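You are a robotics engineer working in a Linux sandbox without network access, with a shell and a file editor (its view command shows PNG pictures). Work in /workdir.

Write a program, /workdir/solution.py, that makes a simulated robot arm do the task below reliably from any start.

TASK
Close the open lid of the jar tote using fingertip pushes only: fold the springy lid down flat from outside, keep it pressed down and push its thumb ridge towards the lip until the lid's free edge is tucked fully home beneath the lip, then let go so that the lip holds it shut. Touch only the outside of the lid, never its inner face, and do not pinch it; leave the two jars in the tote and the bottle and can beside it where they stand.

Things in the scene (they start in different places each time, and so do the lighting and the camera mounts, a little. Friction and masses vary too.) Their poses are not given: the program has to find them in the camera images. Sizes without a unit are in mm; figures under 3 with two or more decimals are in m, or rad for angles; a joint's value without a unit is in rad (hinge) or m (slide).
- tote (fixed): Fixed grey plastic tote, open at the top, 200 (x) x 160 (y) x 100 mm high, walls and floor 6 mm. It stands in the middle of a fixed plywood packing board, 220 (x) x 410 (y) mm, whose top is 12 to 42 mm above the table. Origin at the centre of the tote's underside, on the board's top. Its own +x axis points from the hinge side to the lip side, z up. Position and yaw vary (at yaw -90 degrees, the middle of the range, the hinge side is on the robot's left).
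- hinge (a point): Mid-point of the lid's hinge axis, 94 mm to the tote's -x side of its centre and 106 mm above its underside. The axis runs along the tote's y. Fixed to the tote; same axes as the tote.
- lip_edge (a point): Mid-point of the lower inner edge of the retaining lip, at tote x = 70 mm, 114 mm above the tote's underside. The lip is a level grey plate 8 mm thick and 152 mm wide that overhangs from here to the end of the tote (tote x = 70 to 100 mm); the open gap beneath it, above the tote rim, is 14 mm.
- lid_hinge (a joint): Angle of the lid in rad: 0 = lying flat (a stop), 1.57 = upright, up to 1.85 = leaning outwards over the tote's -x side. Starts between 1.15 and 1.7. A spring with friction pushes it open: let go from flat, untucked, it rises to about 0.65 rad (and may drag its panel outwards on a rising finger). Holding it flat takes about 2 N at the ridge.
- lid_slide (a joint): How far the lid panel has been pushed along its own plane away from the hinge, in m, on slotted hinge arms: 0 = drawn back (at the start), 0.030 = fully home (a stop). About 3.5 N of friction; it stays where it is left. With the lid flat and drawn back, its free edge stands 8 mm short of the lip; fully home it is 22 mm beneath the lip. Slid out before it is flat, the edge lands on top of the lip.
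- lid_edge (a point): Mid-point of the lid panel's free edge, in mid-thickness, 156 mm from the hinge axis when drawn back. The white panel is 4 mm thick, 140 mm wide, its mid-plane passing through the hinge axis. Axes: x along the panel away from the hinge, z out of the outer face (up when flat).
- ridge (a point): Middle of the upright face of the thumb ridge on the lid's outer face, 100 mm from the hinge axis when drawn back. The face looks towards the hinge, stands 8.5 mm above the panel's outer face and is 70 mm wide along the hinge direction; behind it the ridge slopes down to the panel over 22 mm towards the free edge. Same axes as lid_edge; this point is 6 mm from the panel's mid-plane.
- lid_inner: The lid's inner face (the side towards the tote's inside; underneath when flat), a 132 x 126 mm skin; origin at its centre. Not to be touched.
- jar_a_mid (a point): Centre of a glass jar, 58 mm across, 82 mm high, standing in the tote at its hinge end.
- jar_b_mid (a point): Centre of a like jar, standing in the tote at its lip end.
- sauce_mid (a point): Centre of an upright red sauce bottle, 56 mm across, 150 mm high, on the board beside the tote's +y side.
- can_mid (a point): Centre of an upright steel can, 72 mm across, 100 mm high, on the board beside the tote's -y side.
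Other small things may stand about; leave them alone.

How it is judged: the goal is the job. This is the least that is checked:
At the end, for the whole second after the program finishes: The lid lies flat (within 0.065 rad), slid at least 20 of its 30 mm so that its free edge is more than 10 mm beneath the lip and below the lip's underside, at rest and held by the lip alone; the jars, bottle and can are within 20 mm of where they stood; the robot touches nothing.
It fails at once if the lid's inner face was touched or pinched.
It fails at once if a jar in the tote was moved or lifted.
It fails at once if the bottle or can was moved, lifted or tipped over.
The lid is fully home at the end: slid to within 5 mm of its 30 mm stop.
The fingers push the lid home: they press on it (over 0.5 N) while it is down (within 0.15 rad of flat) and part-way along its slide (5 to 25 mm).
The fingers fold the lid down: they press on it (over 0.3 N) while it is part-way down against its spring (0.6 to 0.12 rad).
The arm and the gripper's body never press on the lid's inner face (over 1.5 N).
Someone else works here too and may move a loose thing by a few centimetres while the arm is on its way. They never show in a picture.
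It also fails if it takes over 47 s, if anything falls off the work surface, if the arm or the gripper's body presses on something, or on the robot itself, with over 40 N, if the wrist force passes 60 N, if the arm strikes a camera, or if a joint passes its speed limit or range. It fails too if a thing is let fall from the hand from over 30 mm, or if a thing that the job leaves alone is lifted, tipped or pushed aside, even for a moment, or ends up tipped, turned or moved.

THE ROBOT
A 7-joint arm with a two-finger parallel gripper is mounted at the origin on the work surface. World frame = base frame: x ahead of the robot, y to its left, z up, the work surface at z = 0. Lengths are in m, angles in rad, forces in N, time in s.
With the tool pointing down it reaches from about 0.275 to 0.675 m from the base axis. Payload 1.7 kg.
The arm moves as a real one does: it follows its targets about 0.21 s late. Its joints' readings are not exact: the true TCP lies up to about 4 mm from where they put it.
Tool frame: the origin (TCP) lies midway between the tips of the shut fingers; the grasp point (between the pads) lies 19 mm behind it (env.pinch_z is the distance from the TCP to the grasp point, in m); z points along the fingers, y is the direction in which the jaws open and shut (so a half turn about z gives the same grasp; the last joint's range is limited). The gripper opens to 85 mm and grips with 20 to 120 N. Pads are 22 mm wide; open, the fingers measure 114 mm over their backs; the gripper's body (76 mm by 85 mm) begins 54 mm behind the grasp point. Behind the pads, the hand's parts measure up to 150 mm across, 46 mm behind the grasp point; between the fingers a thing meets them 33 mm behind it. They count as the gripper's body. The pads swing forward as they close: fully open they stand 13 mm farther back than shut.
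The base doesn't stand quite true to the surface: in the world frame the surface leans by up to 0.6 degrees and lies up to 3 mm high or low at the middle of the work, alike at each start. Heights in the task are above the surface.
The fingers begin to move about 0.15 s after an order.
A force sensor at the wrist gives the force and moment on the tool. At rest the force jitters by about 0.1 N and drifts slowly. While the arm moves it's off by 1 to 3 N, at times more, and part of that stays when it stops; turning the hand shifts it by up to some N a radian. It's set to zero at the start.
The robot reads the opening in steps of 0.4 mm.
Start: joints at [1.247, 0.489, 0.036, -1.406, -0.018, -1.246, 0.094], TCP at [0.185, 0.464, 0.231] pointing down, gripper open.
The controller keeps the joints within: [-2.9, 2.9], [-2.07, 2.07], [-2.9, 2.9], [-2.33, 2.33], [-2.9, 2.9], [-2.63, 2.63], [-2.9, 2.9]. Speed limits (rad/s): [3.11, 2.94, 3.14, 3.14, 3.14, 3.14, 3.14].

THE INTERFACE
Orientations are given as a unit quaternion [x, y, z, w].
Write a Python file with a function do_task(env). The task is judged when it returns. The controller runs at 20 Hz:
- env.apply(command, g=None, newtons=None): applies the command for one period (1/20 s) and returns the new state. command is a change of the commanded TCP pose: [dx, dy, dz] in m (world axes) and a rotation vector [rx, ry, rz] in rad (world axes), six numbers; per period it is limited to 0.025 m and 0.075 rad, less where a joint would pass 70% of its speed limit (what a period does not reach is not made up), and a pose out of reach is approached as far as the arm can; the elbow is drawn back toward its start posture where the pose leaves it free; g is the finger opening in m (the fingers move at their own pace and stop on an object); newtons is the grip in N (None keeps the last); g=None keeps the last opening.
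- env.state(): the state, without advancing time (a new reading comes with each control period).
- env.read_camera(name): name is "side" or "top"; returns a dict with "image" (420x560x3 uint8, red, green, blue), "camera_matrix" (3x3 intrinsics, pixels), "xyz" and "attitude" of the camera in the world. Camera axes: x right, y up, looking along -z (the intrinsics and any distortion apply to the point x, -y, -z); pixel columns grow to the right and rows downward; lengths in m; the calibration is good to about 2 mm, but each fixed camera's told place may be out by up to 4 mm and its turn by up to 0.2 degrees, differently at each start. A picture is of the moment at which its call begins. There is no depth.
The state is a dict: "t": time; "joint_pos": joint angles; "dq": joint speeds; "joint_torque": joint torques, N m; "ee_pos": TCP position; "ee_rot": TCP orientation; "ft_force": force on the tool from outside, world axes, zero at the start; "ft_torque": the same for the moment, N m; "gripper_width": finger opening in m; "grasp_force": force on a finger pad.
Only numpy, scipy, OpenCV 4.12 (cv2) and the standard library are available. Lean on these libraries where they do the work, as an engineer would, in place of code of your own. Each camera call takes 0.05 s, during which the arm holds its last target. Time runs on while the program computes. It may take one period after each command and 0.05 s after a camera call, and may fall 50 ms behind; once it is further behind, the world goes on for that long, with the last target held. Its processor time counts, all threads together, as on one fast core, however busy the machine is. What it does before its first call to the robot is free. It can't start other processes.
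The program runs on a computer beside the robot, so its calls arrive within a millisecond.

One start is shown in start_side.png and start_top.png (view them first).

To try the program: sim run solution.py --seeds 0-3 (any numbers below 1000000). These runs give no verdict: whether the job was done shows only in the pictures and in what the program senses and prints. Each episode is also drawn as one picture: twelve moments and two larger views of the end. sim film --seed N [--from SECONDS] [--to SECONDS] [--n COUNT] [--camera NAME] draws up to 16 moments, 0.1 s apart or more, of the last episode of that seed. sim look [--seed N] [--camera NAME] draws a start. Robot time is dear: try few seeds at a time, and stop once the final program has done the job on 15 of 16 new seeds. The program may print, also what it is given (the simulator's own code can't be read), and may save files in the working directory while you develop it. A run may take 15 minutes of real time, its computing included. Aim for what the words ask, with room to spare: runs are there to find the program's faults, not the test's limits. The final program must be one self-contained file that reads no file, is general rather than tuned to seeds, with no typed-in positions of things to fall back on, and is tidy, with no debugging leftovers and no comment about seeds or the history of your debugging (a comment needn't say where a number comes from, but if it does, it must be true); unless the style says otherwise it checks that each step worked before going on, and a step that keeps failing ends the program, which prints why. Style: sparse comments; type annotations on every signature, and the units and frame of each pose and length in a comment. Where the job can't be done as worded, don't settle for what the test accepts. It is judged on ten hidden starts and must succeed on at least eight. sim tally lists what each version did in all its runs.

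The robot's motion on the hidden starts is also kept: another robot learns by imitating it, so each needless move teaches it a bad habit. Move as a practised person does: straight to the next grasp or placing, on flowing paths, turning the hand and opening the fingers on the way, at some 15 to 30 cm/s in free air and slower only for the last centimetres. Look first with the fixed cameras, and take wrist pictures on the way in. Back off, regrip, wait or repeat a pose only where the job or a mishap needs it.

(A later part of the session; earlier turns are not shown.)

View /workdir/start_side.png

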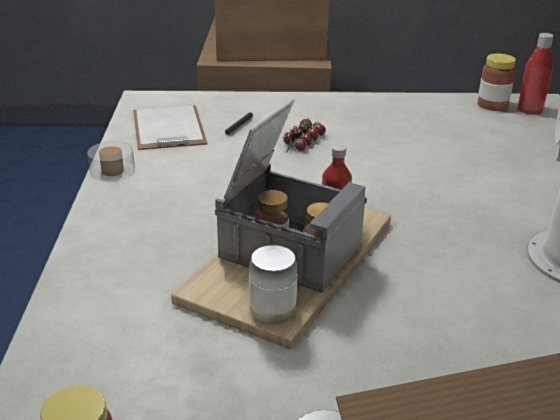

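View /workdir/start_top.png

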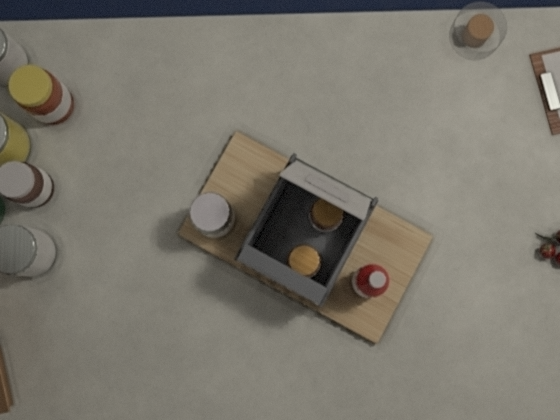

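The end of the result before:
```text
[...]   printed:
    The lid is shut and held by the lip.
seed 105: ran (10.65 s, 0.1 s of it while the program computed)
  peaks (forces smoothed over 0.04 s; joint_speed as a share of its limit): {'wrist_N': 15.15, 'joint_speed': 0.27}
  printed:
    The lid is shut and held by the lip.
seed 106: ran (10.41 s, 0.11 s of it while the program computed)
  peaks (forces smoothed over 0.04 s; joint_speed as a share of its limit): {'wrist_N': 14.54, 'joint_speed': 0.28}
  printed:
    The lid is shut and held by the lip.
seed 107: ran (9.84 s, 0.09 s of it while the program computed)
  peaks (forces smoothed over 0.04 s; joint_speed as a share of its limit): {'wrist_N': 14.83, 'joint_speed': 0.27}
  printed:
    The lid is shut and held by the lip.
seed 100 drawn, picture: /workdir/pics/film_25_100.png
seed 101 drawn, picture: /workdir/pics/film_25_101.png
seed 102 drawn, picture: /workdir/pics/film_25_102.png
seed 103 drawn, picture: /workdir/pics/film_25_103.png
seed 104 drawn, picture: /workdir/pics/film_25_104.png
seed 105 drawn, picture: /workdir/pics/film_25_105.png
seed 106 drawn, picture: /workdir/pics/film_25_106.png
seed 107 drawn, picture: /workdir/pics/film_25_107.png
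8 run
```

```bash
cd /workdir; sim run solution.py --seeds 108-115 | grep -v drawn; python3 - <<'E'
import cv2,glob,numpy as np
F=[cv2.imread(glob.glob(f'pics/film_*_{s}.png')[0]) for s in range(100,116)]
T=[cv2.resize(f[755:1095,700:1040],(480,480),interpolation=cv2.INTER_CUBIC) for f in F]
cv2.imwrite('pics/z.png',np.vstack([np.hstack(T[i:i+4]) for i in range(0,16,4)]))
T=[np.hstack([f[k//4*225:k//4*225+215,k%4*300+50:k%4*300+220] for k in (0,3,4,5,8,11)]) for f in F]
cv2.imwrite('pics/z2.png',np.hstack([np.vstack(T[:8]),np.vstack(T[8:])]))
E
sim tally
```

View /workdir/pics/z.png

View /workdir/pics/z2.png

```text
seed 108: ran (9.62 s, 0.07 s of it while the program computed)
  peaks (forces smoothed over 0.04 s; joint_speed as a share of its limit): {'wrist_N': 13.97, 'joint_speed': 0.28}
  printed:
    The lid is shut and held by the lip.
seed 109: ran (9.6 s, 0.1 s of it while the program computed)
  peaks (forces smoothed over 0.04 s; joint_speed as a share of its limit): {'wrist_N': 18.02, 'joint_speed': 0.28}
  printed:
    The lid is shut and held by the lip.
seed 110: ran (11.1 s, 0.1 s of it while the program computed)
  peaks (forces smoothed over 0.04 s; joint_speed as a share of its limit): {'wrist_N': 14.34, 'joint_speed': 0.35}
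  printed:
    The lid is shut and held by the lip.
seed 111: ran (10.59 s, 0.09 s of it while the program computed)
  peaks (forces smoothed over 0.04 s; joint_speed as a share of its limit): {'wrist_N': 14.71, 'joint_speed': 0.3}
  printed:
    The lid is shut and held by the lip.
seed 112: ran (9.92 s, 0.07 s of it while the program computed)
  peaks (forces smoothed over 0.04 s; joint_speed as a share of its limit): {'wrist_N': 14.29, 'joint_speed': 0.24}
  printed:
    The lid is shut and held by the lip.
seed 113: ran (11.12 s, 0.07 s of it while the program computed)
  peaks (forces smoothed over 0.04 s; joint_speed as a share of its limit): {'wrist_N': 15.95, 'joint_speed': 0.3}
  printed:
    The lid is shut and held by the lip.
seed 114: ran (10.39 s, 0.09 s of it while the program computed)
  peaks (forces smoothed over 0.04 s; joint_speed as a share of its limit): {'wrist_N': 15.18, 'joint_speed': 0.29}
  printed:
    The lid is shut and held by the lip.
seed 115: ran (10.23 s, 0.08 s of it while the program computed)
  peaks (forces smoothed over 0.04 s; joint_speed as a share of its limit): {'wrist_N': 14.76, 'joint_speed': 0.26}
  printed:
    The lid is shut and held by the lip.
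8 run
version 1, cap.py: 8 runs, on seeds 0-7; peak wrist force 0 N, highest fall 0 mm, largest shift of a thing to be left alone 0 mm
version 2, kin.py: 1 runs, on seeds 0; peak wrist force 1 N, highest fall 0 mm, largest shift of a thing to be left alone 0 mm
version 3, dev.py: 1 runs, on seeds 4; peak wrist force 14 N, highest fall 0 mm, largest shift of a thing to be left alone 0 mm
version 4, dev.py: 4 runs, on seeds 0-3; peak wrist force 15 N, highest fall 0 mm, largest shift of a thing to be left alone 0 mm
version 5, fault.py: 2 runs, on seeds 5-6; peak wrist force 60 N, highest fall 0 mm, largest shift of a thing to be left alone 0 mm
version 6, fault.py: 1 runs, on seeds 5; peak wrist force 22 N, highest fall 0 mm, largest shift of a thing to be left alone 0 mm
version 7, solution.py as it stands: 16 runs, on seeds 100-115; peak wrist force 18 N, highest fall 0 mm, largest shift of a thing to be left alone 0 mm
```

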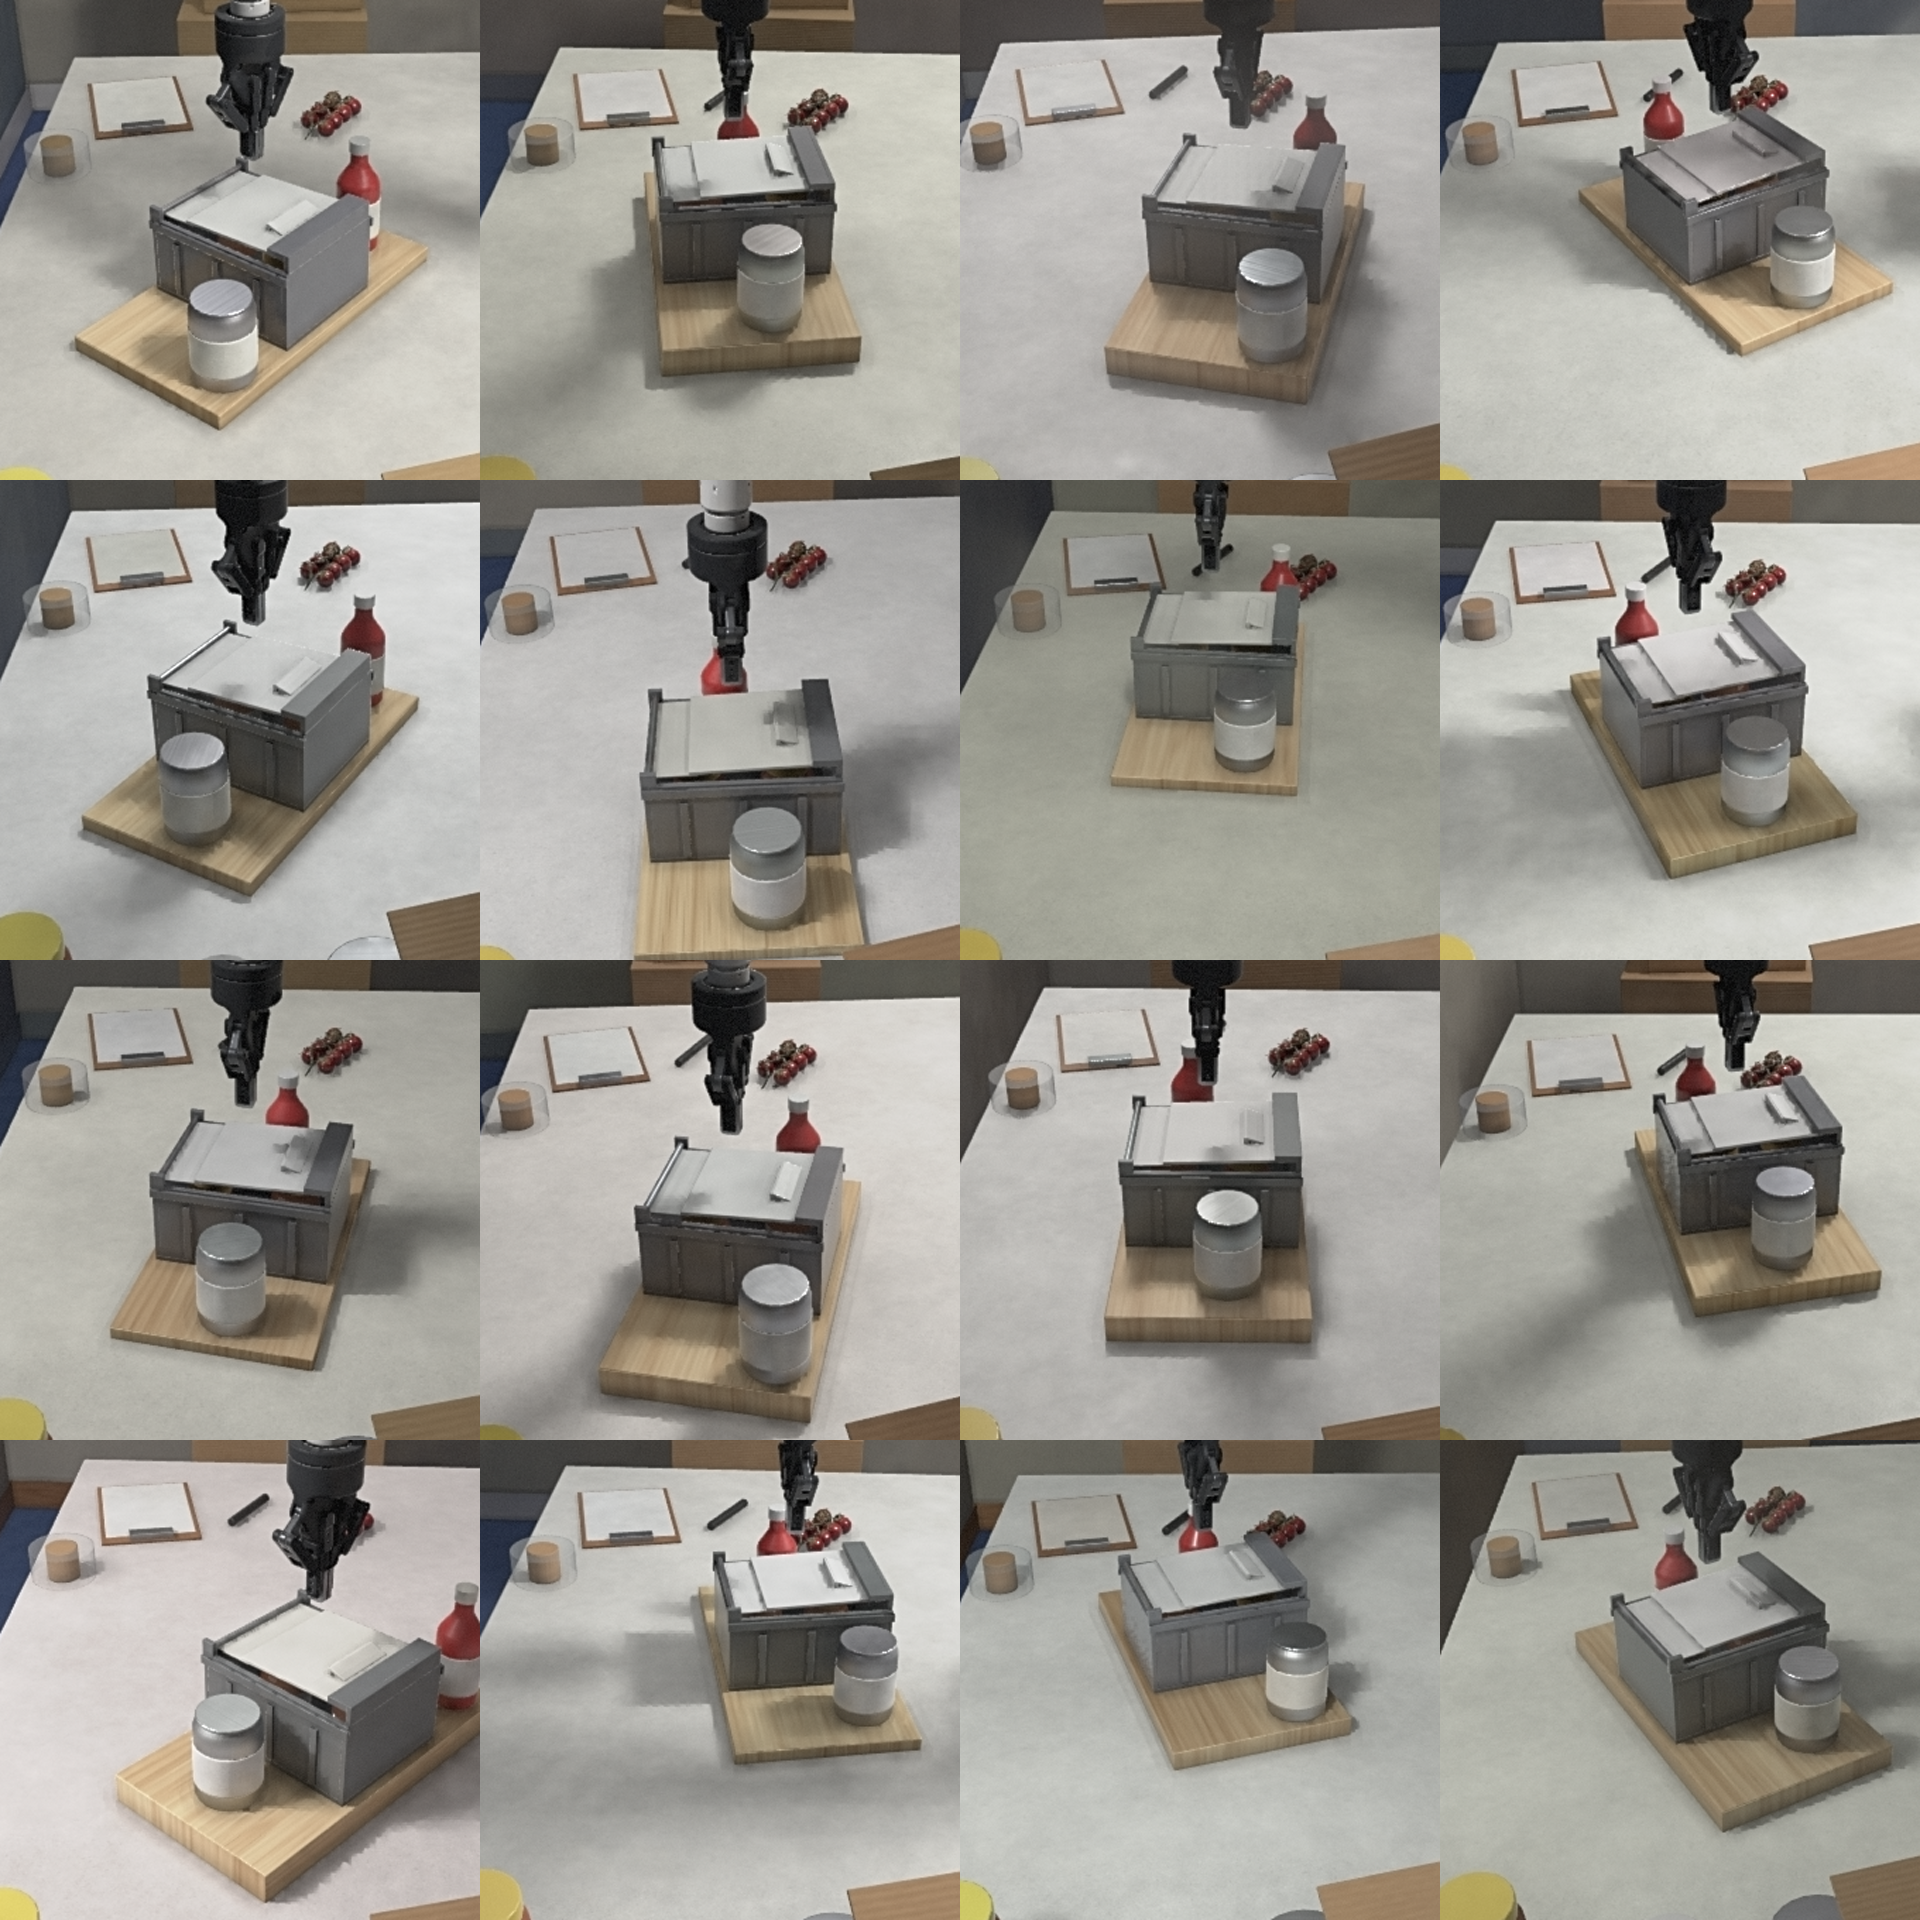

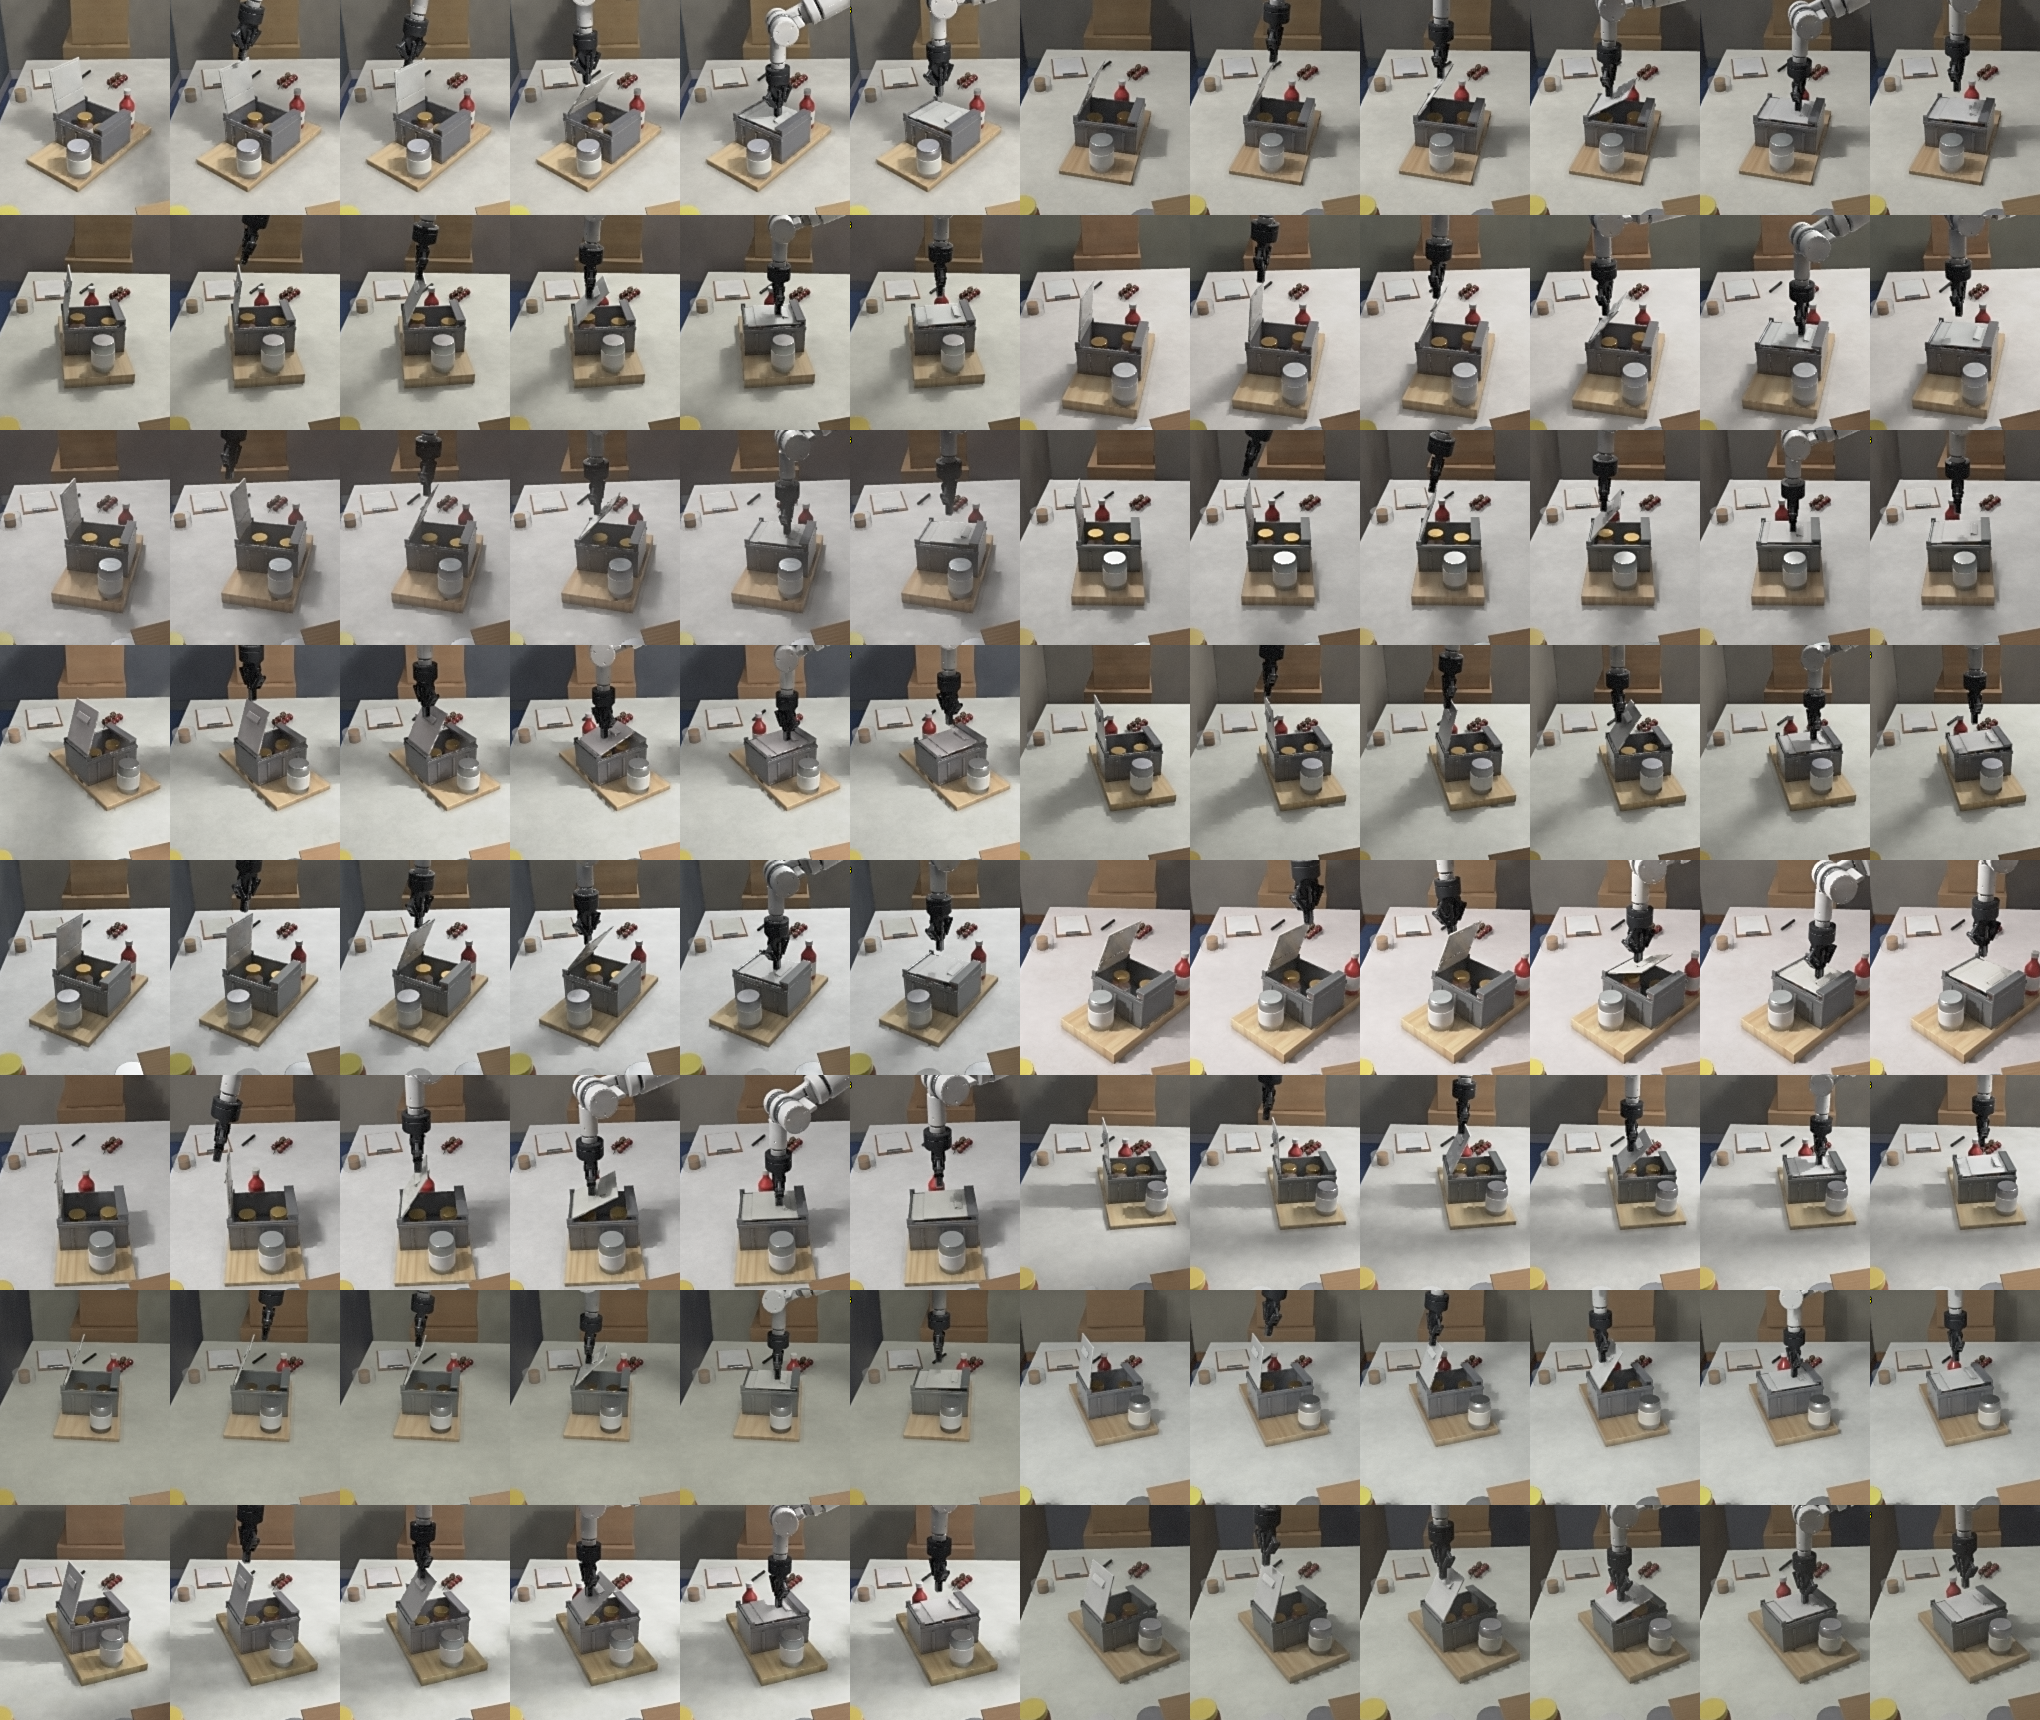

